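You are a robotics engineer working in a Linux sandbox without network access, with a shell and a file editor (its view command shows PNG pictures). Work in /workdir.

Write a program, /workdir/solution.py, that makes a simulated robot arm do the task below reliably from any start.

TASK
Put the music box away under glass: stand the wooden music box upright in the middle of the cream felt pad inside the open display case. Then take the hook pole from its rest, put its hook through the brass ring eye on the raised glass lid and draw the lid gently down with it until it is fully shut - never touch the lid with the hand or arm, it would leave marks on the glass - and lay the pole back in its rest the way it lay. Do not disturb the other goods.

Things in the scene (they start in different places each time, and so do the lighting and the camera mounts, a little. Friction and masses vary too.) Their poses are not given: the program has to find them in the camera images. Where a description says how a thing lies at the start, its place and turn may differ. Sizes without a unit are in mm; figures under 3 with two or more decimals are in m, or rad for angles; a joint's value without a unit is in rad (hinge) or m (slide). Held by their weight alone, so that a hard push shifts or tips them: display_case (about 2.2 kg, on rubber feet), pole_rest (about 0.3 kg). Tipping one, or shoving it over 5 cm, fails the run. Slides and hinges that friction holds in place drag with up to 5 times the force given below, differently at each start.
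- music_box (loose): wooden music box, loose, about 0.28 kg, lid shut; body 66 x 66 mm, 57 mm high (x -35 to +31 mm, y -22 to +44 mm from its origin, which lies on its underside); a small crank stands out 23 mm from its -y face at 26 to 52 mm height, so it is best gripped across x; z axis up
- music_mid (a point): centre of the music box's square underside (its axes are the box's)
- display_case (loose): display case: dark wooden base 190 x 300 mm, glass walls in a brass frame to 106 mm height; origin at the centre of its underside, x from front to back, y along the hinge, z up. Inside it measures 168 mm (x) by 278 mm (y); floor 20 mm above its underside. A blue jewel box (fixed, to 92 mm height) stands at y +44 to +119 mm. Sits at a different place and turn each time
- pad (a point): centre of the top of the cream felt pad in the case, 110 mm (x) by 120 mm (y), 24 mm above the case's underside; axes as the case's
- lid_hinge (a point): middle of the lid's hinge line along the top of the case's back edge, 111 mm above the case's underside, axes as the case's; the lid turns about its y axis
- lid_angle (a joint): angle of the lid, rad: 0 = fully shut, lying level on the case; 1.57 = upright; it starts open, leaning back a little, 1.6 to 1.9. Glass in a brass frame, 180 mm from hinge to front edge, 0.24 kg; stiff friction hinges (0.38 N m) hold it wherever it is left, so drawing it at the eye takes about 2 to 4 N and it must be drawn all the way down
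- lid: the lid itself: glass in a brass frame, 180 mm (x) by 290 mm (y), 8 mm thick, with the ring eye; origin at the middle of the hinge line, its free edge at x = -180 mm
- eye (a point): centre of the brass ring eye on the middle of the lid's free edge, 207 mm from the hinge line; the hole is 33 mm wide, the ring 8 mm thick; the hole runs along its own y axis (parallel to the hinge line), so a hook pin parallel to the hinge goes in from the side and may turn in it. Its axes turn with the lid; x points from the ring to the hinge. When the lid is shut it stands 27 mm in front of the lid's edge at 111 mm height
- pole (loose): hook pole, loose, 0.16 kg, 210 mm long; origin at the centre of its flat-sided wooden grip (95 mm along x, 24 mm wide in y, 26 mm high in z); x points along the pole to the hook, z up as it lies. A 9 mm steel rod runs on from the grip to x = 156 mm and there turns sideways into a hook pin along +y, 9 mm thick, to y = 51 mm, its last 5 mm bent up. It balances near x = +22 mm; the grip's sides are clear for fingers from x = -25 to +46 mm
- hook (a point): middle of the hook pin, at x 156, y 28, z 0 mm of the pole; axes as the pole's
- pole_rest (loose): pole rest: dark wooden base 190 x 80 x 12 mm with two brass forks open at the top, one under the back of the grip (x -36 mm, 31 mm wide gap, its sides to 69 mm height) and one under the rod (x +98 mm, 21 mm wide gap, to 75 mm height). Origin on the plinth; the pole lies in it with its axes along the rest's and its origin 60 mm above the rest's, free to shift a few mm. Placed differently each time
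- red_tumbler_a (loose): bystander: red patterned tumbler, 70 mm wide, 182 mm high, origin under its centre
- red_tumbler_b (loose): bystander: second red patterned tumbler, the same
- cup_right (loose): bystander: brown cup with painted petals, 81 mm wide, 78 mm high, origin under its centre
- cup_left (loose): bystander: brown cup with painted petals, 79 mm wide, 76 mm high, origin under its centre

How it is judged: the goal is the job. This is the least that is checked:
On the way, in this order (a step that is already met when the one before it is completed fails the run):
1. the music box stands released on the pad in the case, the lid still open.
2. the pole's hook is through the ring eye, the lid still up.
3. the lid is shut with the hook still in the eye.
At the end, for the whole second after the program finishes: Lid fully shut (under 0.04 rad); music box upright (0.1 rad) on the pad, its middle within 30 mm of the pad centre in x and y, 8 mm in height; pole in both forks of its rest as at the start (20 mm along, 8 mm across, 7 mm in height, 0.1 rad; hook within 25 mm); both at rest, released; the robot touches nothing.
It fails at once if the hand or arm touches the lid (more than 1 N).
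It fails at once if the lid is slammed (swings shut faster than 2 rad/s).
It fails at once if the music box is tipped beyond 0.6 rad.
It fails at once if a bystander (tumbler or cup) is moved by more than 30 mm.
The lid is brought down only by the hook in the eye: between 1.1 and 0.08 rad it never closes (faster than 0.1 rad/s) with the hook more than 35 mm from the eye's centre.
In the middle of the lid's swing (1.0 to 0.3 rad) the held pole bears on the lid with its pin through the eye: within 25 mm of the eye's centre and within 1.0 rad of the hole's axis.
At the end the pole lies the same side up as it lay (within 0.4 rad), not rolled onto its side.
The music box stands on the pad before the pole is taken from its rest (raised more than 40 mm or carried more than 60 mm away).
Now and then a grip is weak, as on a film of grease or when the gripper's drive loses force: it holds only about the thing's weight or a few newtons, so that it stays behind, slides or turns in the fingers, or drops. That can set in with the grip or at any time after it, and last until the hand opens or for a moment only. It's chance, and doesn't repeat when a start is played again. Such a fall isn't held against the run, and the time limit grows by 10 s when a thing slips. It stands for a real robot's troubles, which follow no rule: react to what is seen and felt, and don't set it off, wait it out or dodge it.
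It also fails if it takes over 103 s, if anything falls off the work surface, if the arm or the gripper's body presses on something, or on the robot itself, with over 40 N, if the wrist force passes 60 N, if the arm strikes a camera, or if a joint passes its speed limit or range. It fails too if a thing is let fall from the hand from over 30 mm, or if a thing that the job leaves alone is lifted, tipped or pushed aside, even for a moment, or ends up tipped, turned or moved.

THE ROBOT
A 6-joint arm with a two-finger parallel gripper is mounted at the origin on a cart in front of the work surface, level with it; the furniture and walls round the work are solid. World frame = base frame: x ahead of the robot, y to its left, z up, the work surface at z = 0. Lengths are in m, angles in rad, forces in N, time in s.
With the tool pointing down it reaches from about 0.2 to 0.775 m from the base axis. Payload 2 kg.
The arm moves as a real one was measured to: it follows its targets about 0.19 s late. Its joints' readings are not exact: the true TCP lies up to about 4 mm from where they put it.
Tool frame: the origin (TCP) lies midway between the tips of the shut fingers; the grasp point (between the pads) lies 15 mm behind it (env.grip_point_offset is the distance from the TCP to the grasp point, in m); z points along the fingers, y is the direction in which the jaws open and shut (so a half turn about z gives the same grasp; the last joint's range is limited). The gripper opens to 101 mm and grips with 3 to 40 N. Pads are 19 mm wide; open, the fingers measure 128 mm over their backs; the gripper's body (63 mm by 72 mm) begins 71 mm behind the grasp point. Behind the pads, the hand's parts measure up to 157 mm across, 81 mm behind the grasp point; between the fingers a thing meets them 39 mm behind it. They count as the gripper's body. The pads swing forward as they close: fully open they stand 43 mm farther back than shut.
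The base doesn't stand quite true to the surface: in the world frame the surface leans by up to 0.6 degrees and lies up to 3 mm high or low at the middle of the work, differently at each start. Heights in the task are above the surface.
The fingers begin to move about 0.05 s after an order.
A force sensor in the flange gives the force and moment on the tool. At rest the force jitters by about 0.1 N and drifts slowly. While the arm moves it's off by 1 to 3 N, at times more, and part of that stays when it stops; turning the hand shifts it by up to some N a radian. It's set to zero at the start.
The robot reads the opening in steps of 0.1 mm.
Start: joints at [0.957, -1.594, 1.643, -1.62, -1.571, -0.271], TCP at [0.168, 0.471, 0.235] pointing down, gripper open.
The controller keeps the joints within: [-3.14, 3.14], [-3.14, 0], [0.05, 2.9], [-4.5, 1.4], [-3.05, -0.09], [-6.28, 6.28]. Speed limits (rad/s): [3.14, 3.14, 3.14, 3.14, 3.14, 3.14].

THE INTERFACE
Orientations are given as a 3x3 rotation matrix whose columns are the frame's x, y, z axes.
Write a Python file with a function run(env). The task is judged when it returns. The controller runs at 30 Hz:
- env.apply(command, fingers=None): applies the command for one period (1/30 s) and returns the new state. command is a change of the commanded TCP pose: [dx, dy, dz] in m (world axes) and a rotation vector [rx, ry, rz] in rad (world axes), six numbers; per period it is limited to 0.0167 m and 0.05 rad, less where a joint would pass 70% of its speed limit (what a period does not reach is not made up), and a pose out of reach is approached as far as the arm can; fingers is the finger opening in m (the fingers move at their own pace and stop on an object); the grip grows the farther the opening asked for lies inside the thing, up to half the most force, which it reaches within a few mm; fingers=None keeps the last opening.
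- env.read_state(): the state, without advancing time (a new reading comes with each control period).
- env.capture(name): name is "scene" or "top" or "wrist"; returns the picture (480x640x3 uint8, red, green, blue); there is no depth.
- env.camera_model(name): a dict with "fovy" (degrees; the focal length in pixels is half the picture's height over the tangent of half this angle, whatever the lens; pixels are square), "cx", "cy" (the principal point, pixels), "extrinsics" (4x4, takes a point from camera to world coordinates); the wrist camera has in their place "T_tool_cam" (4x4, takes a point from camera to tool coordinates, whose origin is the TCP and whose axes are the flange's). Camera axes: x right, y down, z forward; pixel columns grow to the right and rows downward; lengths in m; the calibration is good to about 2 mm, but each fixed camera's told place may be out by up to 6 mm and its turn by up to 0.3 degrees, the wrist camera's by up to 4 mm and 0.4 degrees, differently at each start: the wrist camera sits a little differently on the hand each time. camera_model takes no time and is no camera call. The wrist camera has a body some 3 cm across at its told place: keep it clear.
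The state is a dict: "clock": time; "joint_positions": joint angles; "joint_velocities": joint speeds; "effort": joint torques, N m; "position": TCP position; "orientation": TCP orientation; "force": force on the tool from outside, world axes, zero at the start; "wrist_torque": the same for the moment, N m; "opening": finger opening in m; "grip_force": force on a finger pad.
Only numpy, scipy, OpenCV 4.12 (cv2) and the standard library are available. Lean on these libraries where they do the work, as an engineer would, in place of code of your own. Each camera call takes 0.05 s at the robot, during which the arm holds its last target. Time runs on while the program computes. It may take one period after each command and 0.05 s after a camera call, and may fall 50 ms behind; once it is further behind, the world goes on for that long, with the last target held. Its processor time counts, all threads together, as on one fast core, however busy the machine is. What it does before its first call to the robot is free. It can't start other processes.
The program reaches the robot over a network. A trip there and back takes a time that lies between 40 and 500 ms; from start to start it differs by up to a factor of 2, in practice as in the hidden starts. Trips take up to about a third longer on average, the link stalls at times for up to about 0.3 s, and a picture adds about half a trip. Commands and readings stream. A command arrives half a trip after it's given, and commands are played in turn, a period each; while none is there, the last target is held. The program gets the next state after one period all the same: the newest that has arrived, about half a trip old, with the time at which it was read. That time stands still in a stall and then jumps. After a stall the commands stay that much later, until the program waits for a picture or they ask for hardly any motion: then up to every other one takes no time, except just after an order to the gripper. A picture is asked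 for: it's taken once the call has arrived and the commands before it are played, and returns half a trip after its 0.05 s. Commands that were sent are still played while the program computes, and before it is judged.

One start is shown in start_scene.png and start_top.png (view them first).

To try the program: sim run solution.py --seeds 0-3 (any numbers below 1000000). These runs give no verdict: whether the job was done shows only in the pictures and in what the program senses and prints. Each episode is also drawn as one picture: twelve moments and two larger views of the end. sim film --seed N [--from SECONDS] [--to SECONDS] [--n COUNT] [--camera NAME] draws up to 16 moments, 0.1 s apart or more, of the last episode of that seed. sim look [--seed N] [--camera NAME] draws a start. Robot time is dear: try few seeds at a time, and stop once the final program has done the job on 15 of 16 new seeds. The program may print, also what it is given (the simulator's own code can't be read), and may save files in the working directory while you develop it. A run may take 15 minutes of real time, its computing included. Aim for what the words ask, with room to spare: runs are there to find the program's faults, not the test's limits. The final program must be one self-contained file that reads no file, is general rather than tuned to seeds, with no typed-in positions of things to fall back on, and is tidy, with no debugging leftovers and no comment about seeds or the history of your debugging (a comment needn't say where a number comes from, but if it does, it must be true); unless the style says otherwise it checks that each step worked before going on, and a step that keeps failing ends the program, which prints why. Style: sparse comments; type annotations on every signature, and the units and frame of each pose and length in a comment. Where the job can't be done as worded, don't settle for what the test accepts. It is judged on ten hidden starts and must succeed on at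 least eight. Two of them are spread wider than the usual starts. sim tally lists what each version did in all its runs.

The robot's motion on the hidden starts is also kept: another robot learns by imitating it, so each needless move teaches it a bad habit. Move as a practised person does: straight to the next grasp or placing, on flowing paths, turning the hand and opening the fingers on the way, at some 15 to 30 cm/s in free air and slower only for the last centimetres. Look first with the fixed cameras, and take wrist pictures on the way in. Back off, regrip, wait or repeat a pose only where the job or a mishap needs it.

View /workdir/start_scene.png

View /workdir/start_top.png

```bash
cd /workdir; ls -la; sim --help; sim run --help; sim look --help; sim film --help; nproc; python3 -V; python3 -c "import matplotlib"
```

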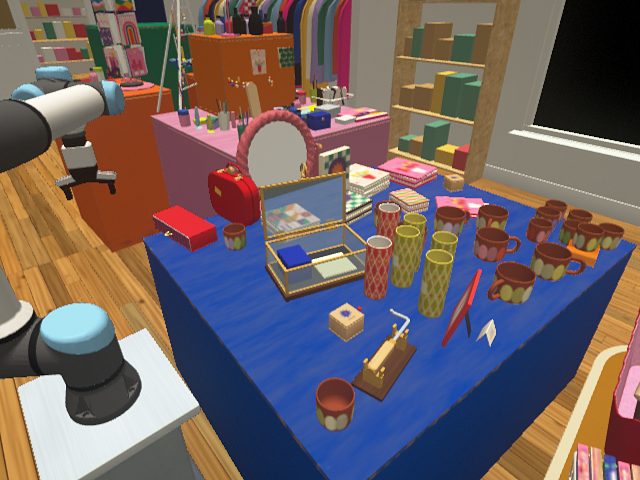

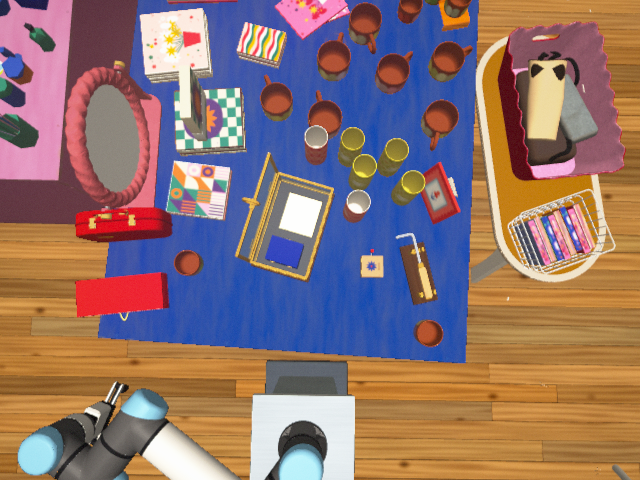

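```text
total 980
drwxr-xr-x  3 agent agent   4096 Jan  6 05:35 .
drwxr-xr-x 23 root  root    4096 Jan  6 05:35 ..
drwxr-xr-x  2 agent agent   4096 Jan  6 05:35 pics
-rw-r--r--  1 agent agent 475380 Jan  1  1970 start_scene.png
-rw-r--r--  1 agent agent 508455 Jan  1  1970 start_top.png
usage: sim [-h] {run,look,film,tally} ...

positional arguments:
  {run,look,film,tally}

options:
  -h, --help            show this help message and exit
usage: sim run [-h] [--seeds SEEDS] [--film] program

positional arguments:
  program

options:
  -h, --help     show this help message and exit
  --seeds SEEDS
  --film
usage: sim look [-h] [--seed SEED] [--camera CAMERA]

options:
  -h, --help       show this help message and exit
  --seed SEED
  --camera CAMERA
usage: sim film [-h] [--seed SEED] [--from START] [--to STOP] [--n N]
                [--camera CAMERA]

options:
  -h, --help       show this help message and exit
  --seed SEED
  --from START
  --to STOP
  --n N
  --camera CAMERA
4
Python 3.13.15
Traceback (most recent call last):
  File "<string>", line 1, in <module>
    import matplotlib
ModuleNotFoundError: No module named 'matplotlib'
```

```bash
cd /workdir; mkdir -p dev data; cat > dev/probe.py <<'E'
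import numpy as np, cv2, pickle, time, os
def run(env):
    s=env.read_state()
    d={'s':s}
    for n in ['top','scene','wrist']:
        d[n]=env.capture(n); d[n+'_m']=env.camera_model(n)
        print(n,d[n+'_m'],env.read_state()['clock'])
    print(s, env.grip_point_offset, [a for a in dir(env) if a[0]!='_'])
    k=len(os.listdir('/workdir/data'))
    pickle.dump(d,open('/workdir/data/p_%d.pkl'%time.time_ns(),'wb'))
E
time sim run dev/probe.py --seeds 0-1; ls data pics; time sim look --seed 2 --camera top; sim tally
```

```text
seed 0: ran (1.97 s)
  peaks (forces smoothed over 0.04 s; joint_speed as a share of its limit): {'wrist_N': 0.02, 'joint_speed': 0.0}
  printed:
    top {'fovy': 54.03104727611848, 'cx': 319.3508997526406, 'cy': 243.7852228627223, 'extrinsics': array([[ 0.00265303, -0.99305091,  0.11765566,  0.46918546],
           [-0.99998984, -0.00220591,  0.00393024, -0.01091441],
           [-0.00364339, -0.11766489, -0.99304667,  1.5038698 ],
           [ 0.        ,  0.        ,  0.        ,  1.        ]])} 0.1667
    scene {'fovy': 61.88069855142445, 'cx': 316.37256509045534, 'cy': 235.98045537474482, 'extrinsics': array([[ 0.76297838, -0.33650404,  0.55193208, -0.00778267],
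           [-0.64559895, -0.35354616,  0.67690997, -0.77946097],
           [-0.03264948, -0.87279445, -0.48699473,  0.73273782],
           [ 0.        ,  0.        ,  0.        ,  1.        ]])} 0.3833
    wrist {'fovy': 63.16890392963391, 'cx': 314.8636193059772, 'cy': 243.2855040583405, 'T_tool_cam': array([[-5.84388949e-04, -9.29567489e-01, -3.68651517e-01,
             8.27367815e-02],
           [ 9.99999670e-01, -7.51344156e-04,  3.09333719e-04,
            -2.00631876e-02],
           [-5.64530732e-04, -3.68651215e-01,  9.29567622e-01,
            -1.73872256e-01],
           [ 0.00000000e+00,  0.00000000e+00,  0.00000000e+00,
             1.00000000e+00]])} 0.6083
    {'clock': 0.0, 'joint_positions': array([ 0.9567  , -1.5939  ,  1.6434  , -1.6203  , -1.5708  , -0.271308]), 'joint_velocities': array([ 2.01800763e-03, -1.29243507e-03, -2.83525976e-03, -2.44433807e-03,
           -2.72661494e-03,  4.43501087e-06]), 'effort': array([ 1.30460211e-02, -2.14662691e+01, -2.24980450e+01, -2.41261712e+00,
           -1.12360515e-02,  9.12802628e-03]), 'position': array([0.16805047, 0.47090592, 0.23499387]), 'orientation': array([[ 3.36114500e-01,  9.41821131e-01,  5.11866526e-06],
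           [ 9.41821131e-01, -3.36114500e-01,  8.85515367e-07],
           [ 2.55445470e-06,  4.52323254e-06, -1.00000000e+00]]), 'force': array([0., 0., 0.]), 'wrist_torque': array([-3.89479293e-05, -5.48009808e-04,  3.31496832e-04]), 'grip_force': 0.0, 'opening': 0.100806} 0.015 ['PlanningError', 'apply', 'camera_model', 'capture', 'grip_point_offset', 'read_state']
seed 1: ran (1.8 s)
  peaks (forces smoothed over 0.04 s; joint_speed as a share of its limit): {'wrist_N': 0.03, 'joint_speed': 0.0}
  printed:
    top {'fovy': 54.03104727611848, 'cx': 319.3508997526406, 'cy': 243.7852228627223, 'extrinsics': array([[-0.01919436, -0.99618772,  0.08509765,  0.48109771],
           [-0.99980045,  0.01865319, -0.00715006, -0.01241485],
           [ 0.00553546, -0.0852179 , -0.99634696,  1.49762156],
           [ 0.        ,  0.        ,  0.        ,  1.        ]])} 0.1333
    scene {'fovy': 61.88069855142445, 'cx': 316.37256509045534, 'cy': 235.98045537474482, 'extrinsics': array([[ 0.76567707, -0.32384077,  0.55575694,  0.01438492],
           [-0.64316041, -0.37319188,  0.66863481, -0.75658152],
           [-0.00912724, -0.8693992 , -0.49402603,  0.74209201],
           [ 0.        ,  0.        ,  0.        ,  1.        ]])} 0.2917
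    wrist {'fovy': 63.16890392963391, 'cx': 314.8636193059772, 'cy': 243.2855040583405, 'T_tool_cam': array([[-5.84388949e-04, -9.29567489e-01, -3.68651517e-01,
             8.27366662e-02],
           [ 9.99999670e-01, -7.51344156e-04,  3.09333719e-04,
            -2.00616566e-02],
           [-5.64530732e-04, -3.68651215e-01,  9.29567622e-01,
            -1.73872592e-01],
           [ 0.00000000e+00,  0.00000000e+00,  0.00000000e+00,
             1.00000000e+00]])} 0.4667
    {'clock': 0.0, 'joint_positions': array([ 0.9567  , -1.5939  ,  1.6434  , -1.6203  , -1.5708  , -0.271296]), 'joint_velocities': array([-0.00054479,  0.00071859, -0.00303756, -0.00019008,  0.00419649,
            0.00328043]), 'effort': array([-2.04268617e-01, -2.10903263e+01, -2.25123069e+01, -2.42581684e+00,
            8.65994934e-03,  2.13892075e-02]), 'position': array([0.16805047, 0.47090592, 0.23499387]), 'orientation': array([[ 3.36125802e-01,  9.41817097e-01,  5.11866526e-06],
           [ 9.41817097e-01, -3.36125802e-01,  8.85515367e-07],
           [ 2.55450898e-06,  4.52320189e-06, -1.00000000e+00]]), 'force': array([0., 0., 0.]), 'wrist_torque': array([0.00635175, 0.00423425, 0.00239341]), 'grip_force': 0.0, 'opening': 0.100806} 0.015 ['PlanningError', 'apply', 'camera_model', 'capture', 'grip_point_offset', 'read_state']
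2 run
data:
p_1799213727036541576.pkl
p_1799213727169252038.pkl

pics:
picture: /workdir/pics/look_1.png
version 1, dev/probe.py: 2 runs, on seeds 0-1; peak wrist force 0 N, highest fall 0 mm, largest shift of a thing to be left alone 0 mm
The program as it stands hasn't run.

real	0m7.147s
user	0m0.025s
sys	0m0.015s

real	0m2.860s
user	0m0.041s
sys	0m0.000s
```

```bash
cd /workdir; sed -i '/print/d' dev/probe.py; sim run dev/probe.py --seeds 2-15 | grep -c ran; ls data; cat > dev/mont.py <<'E'
import pickle,glob,cv2,numpy as np
fs=sorted(glob.glob('/workdir/data/p_*.pkl'))
D=[pickle.load(open(f,'rb')) for f in fs]
T=[cv2.resize(d['top'][80:380,160:500],None,fx=1.4,fy=1.4,interpolation=cv2.INTER_CUBIC) for d in D]
cv2.imwrite('/workdir/pics/m_top.png',np.vstack([np.hstack(T[i*4:i*4+4]) for i in range(4)])[...,::-1])
T=[cv2.resize(d['scene'][140:440,190:530],None,fx=1.4,fy=1.4,interpolation=cv2.INTER_CUBIC) for d in D]
cv2.imwrite('/workdir/pics/m_scene.png',np.vstack([np.hstack(T[i*4:i*4+4]) for i in range(4)])[...,::-1])
cv2.imwrite('/workdir/pics/w.png',D[0]['wrist'][...,::-1])
E
python3 dev/mont.py
```

View /workdir/pics/m_top.png

View /workdir/pics/m_scene.png

View /workdir/pics/w.png

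```text
14
p_1799213727036541576.pkl
p_1799213727169252038.pkl
p_1799213745490026186.pkl
p_1799213746426952780.pkl
p_1799213746639809168.pkl
p_1799213746655156547.pkl
p_1799213751523893547.pkl
p_1799213751975931080.pkl
p_1799213752606813142.pkl
p_1799213752791912761.pkl
p_1799213757044296068.pkl
p_1799213757636855922.pkl
p_1799213758669200741.pkl
p_1799213758744719356.pkl
p_1799213761971512594.pkl
p_1799213762635109354.pkl
```

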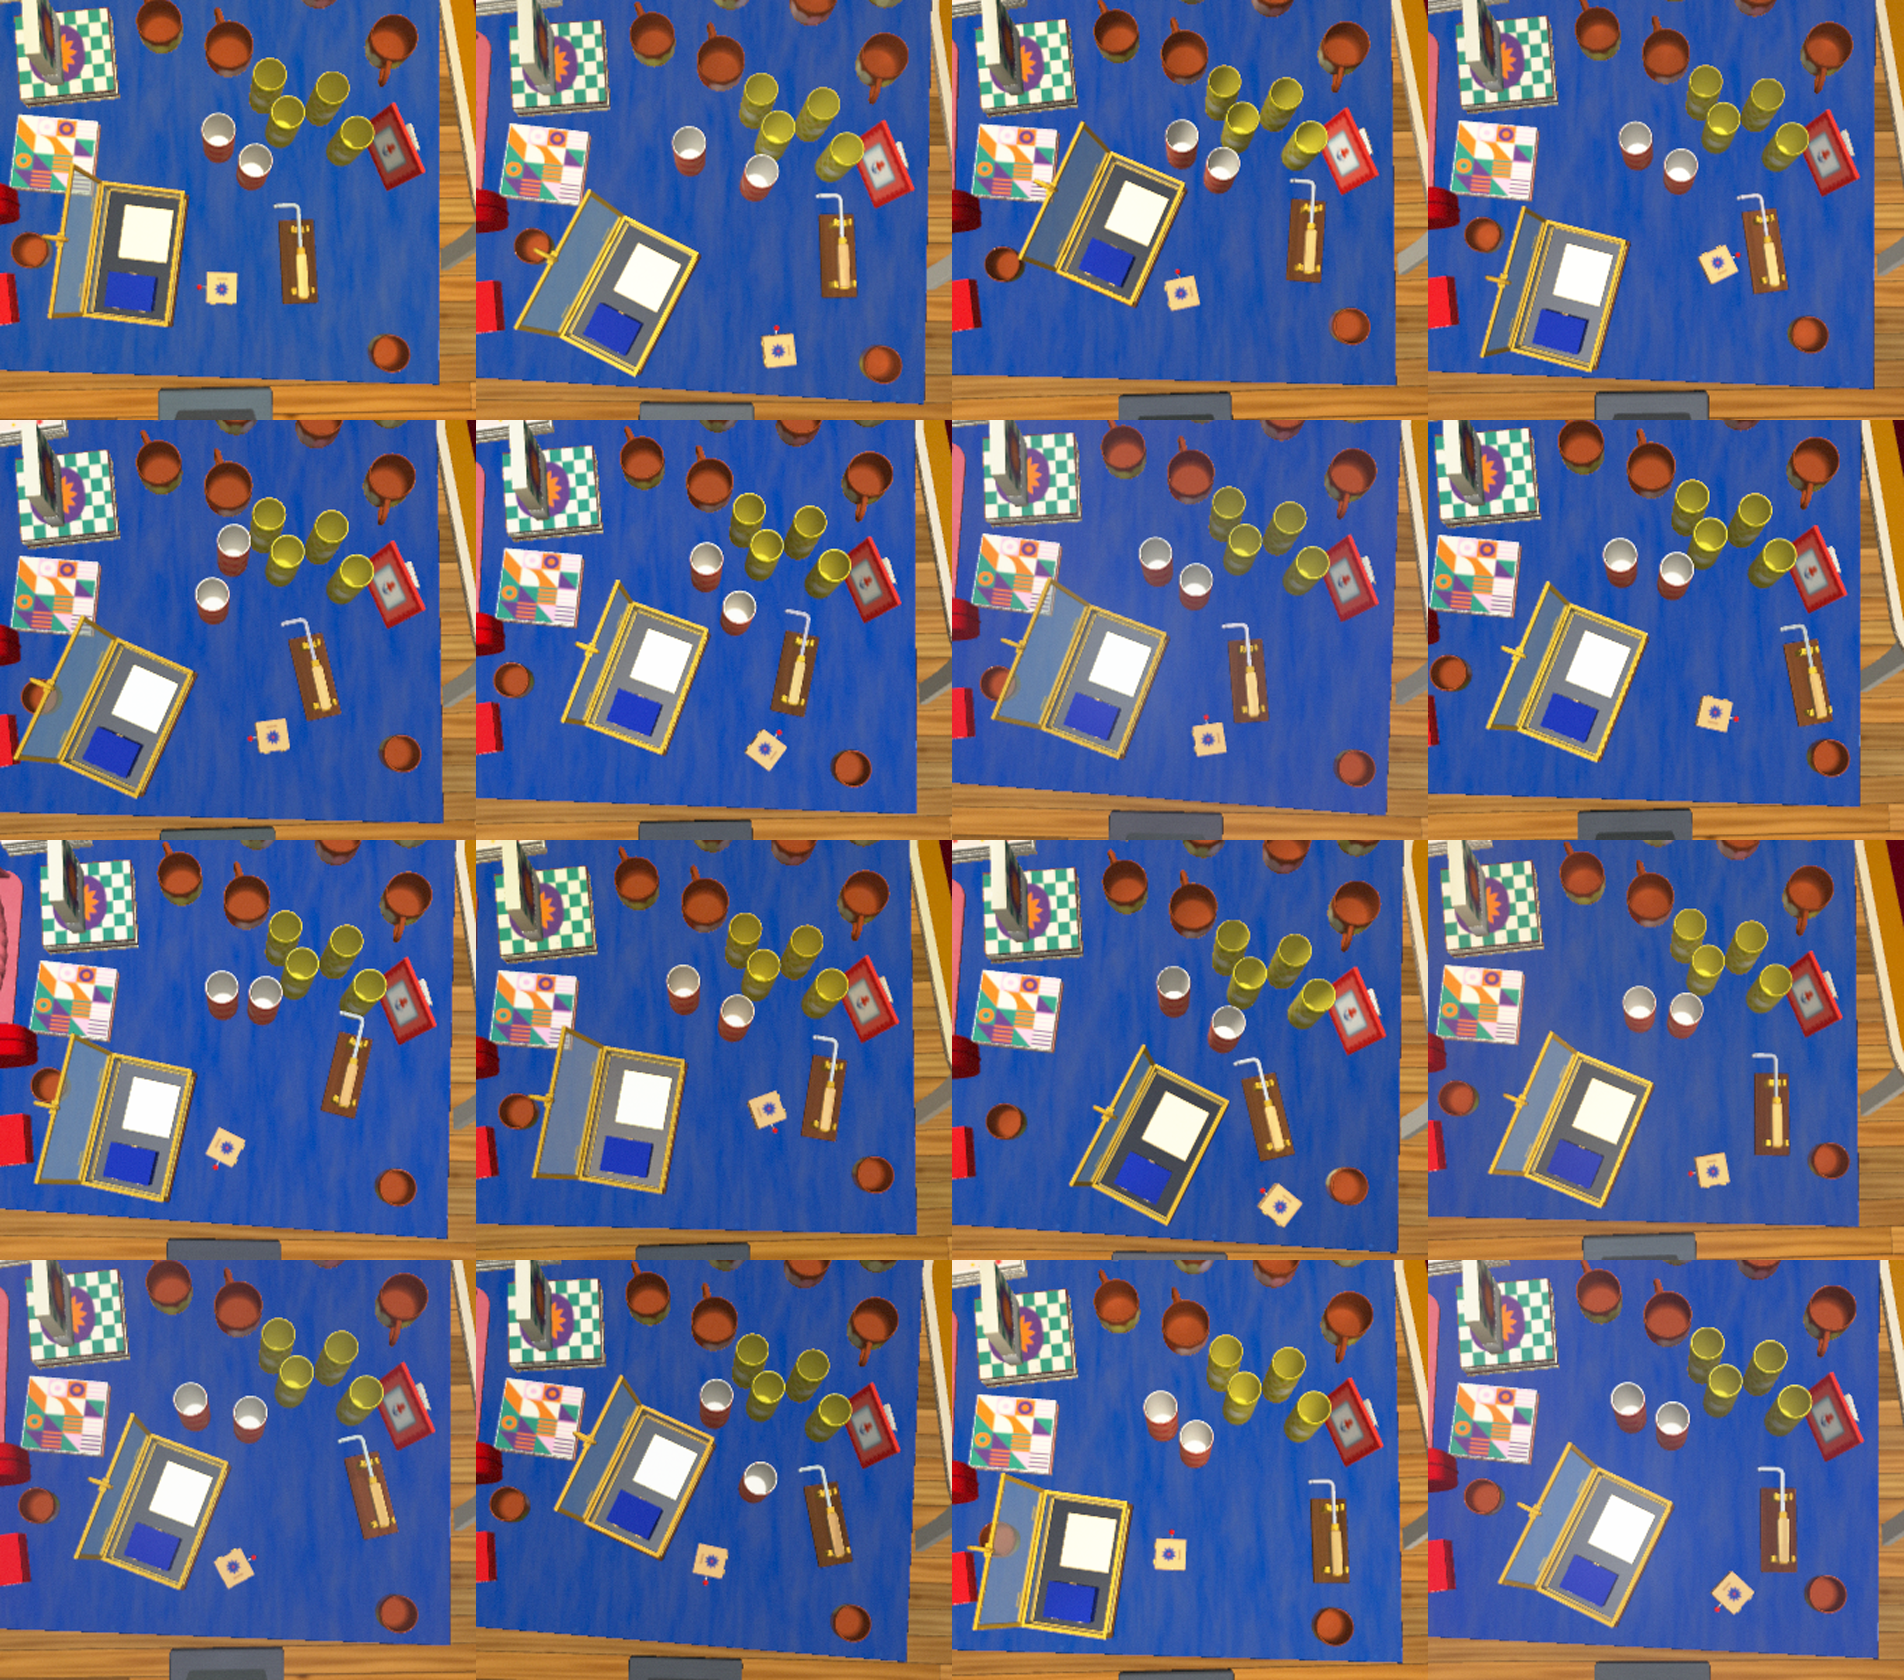

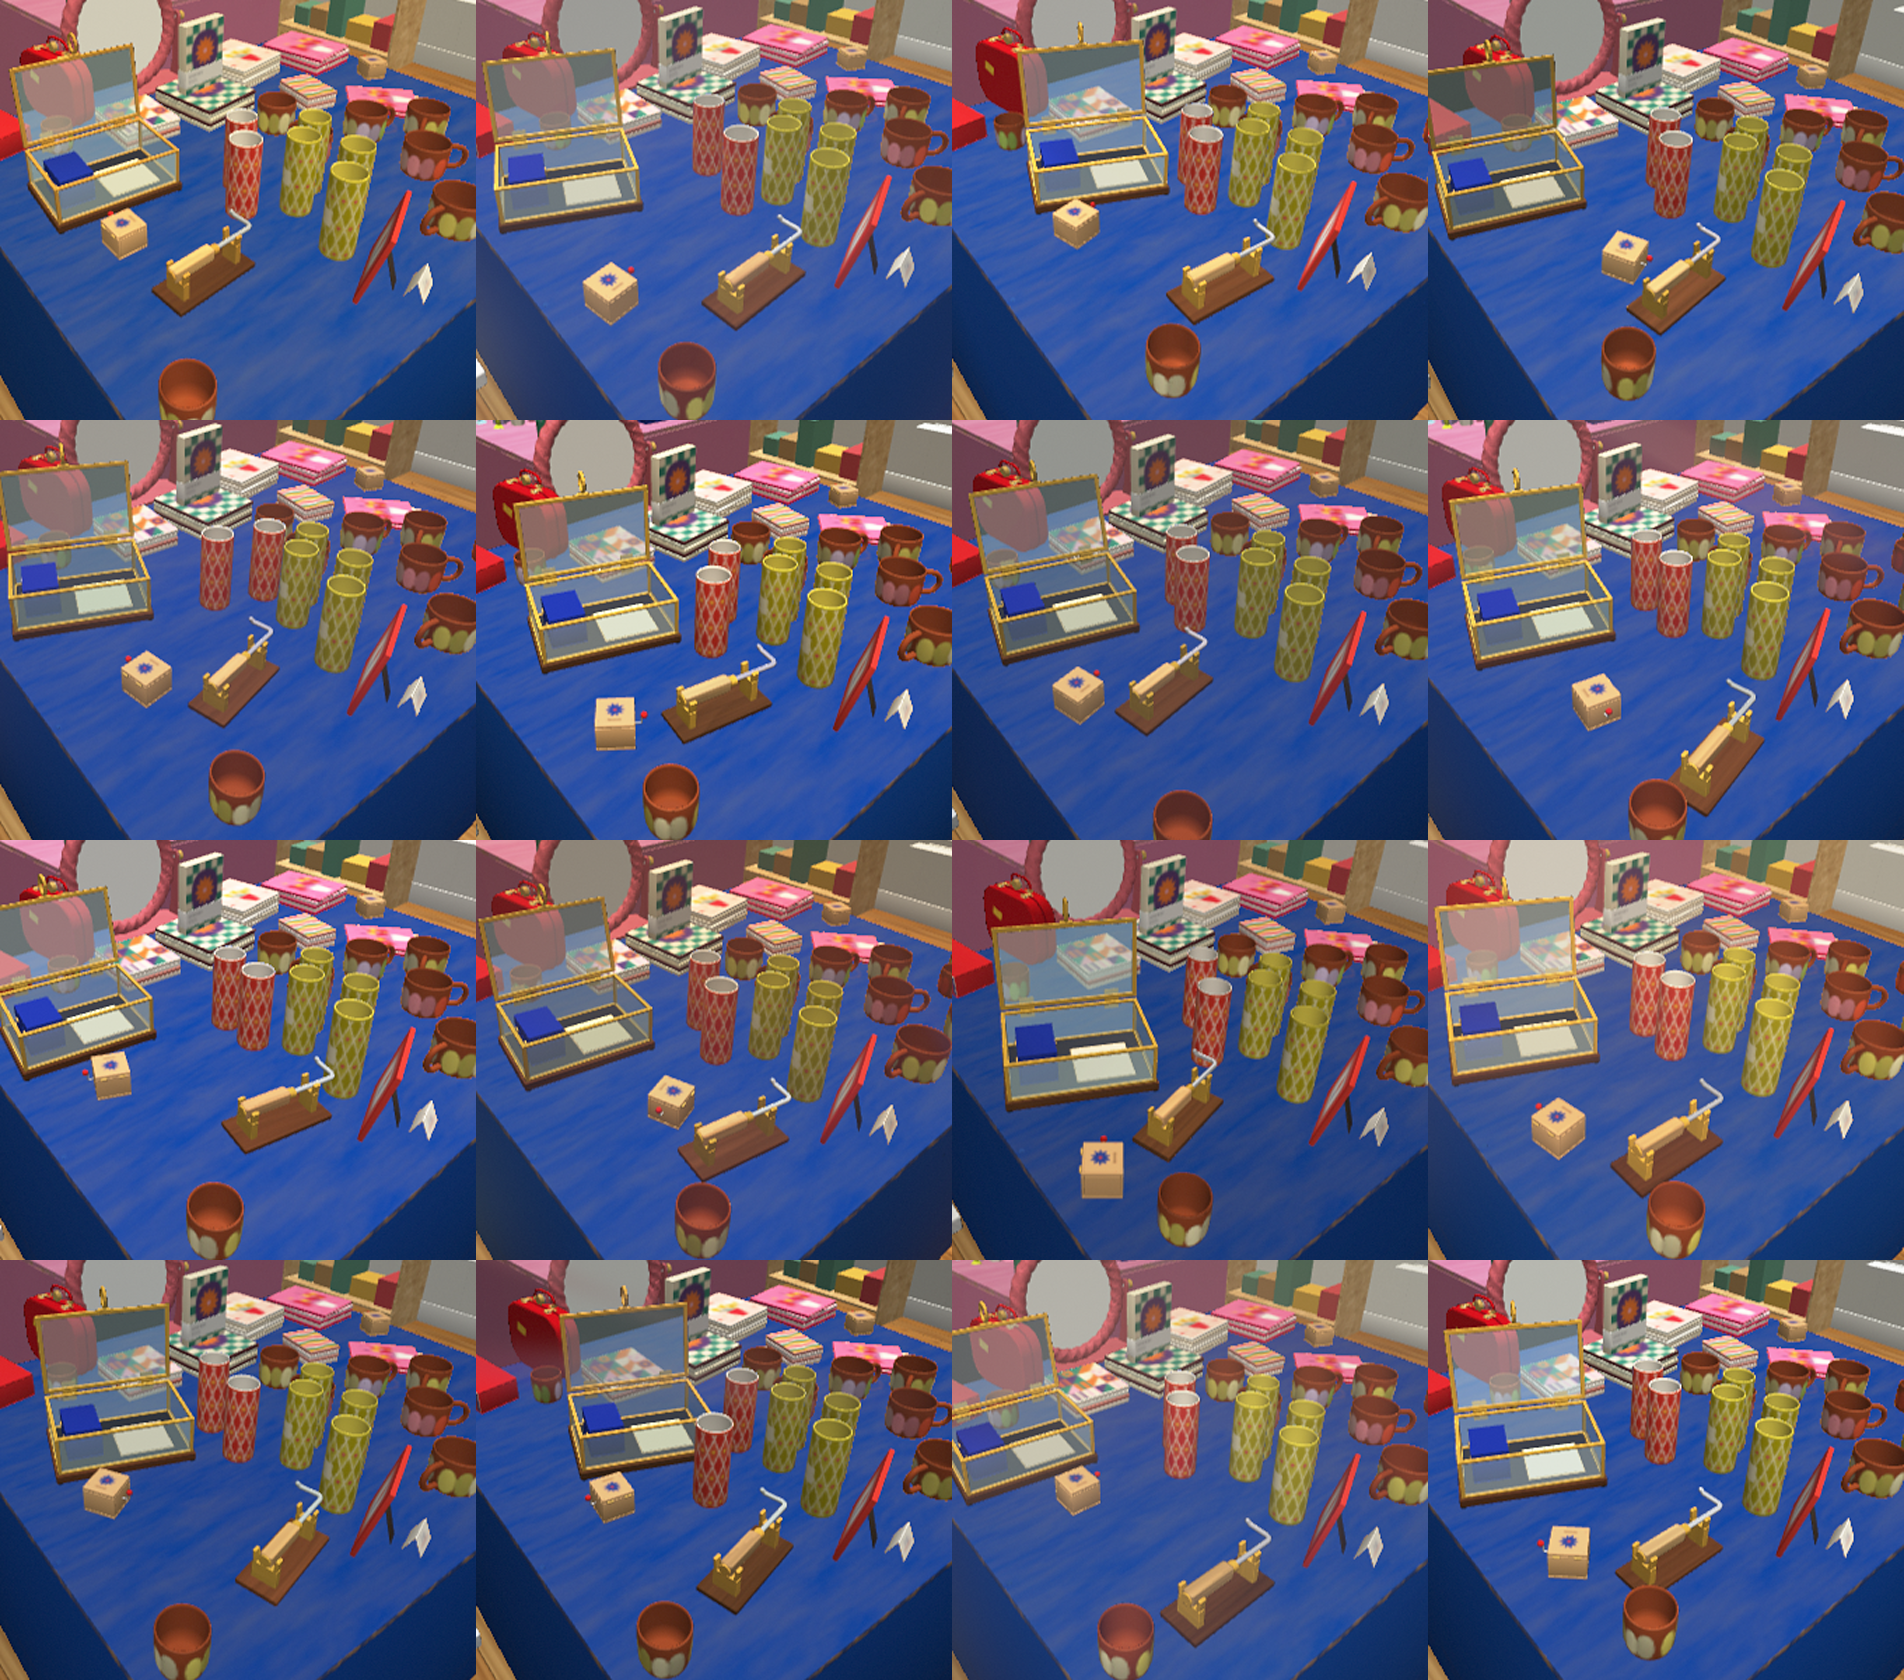

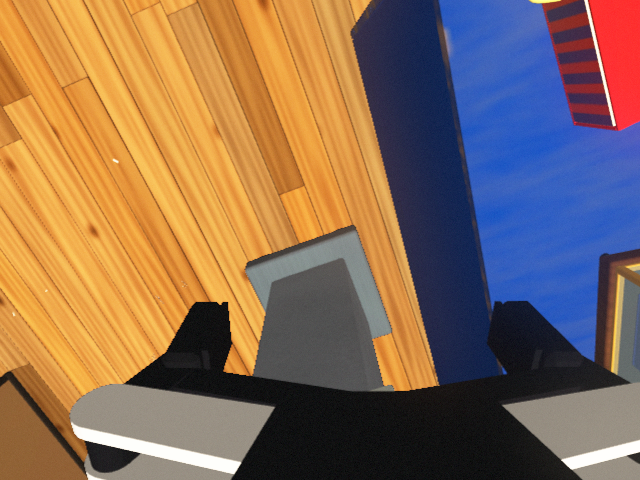

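```bash
cd /workdir; cat > dev/fk.py <<'E'
import numpy as np,pickle,glob,cv2
D=[pickle.load(open(f,'rb')) for f in sorted(glob.glob('/workdir/data/p_*.pkl'))]
s=D[0]['s']
d=[.1625,0,0,.1333,.0997,.0996];a=[0,-.425,-.3922,0,0,0];al=[np.pi/2,0,0,np.pi/2,-np.pi/2,0]
T=np.diag([-1.,-1,1,1])
for q,d_,a_,l in zip(s['joint_positions'],d,a,al):
    c,s_=np.cos(q),np.sin(q)
    T=T@np.array([[c,-s_*np.cos(l),s_*np.sin(l),a_*c],[s_,c*np.cos(l),-c*np.sin(l),a_*s_],[0,np.sin(l),np.cos(l),d_],[0,0,0,1]])
    print(T[:3,3])
print(T.round(4),s['position'],s['orientation'].round(4))
d=D[0]
cv2.imwrite('pics/z.png',np.vstack([cv2.resize(d['top'][180:330,180:400],None,fx=6,fy=6,interpolation=cv2.INTER_CUBIC),cv2.resize(D[5]['scene'][170:390,190:410],None,fx=6,fy=6,interpolation=cv2.INTER_CUBIC)])[...,::-1])
E
python3 dev/fk.py
```

View /workdir/pics/z.png

```text
[0.     0.     0.1625]
[-0.00565744 -0.00802435  0.58738658]
[0.22005931 0.31212593 0.5679806 ]
[0.11111395 0.38893608 0.5679806 ]
[0.1685631  0.47042034 0.56798097]
[0.16856361 0.47042043 0.46838097]
[[ 0.9418 -0.3361  0.      0.1686]
 [-0.3361 -0.9418  0.      0.4704]
 [ 0.     -0.     -1.      0.4684]
 [ 0.      0.      0.      1.    ]] [0.16805047 0.47090592 0.23499387] [[ 0.3361  0.9418  0.    ]
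 [ 0.9418 -0.3361  0.    ]
 [ 0.      0.     -1.    ]]
```

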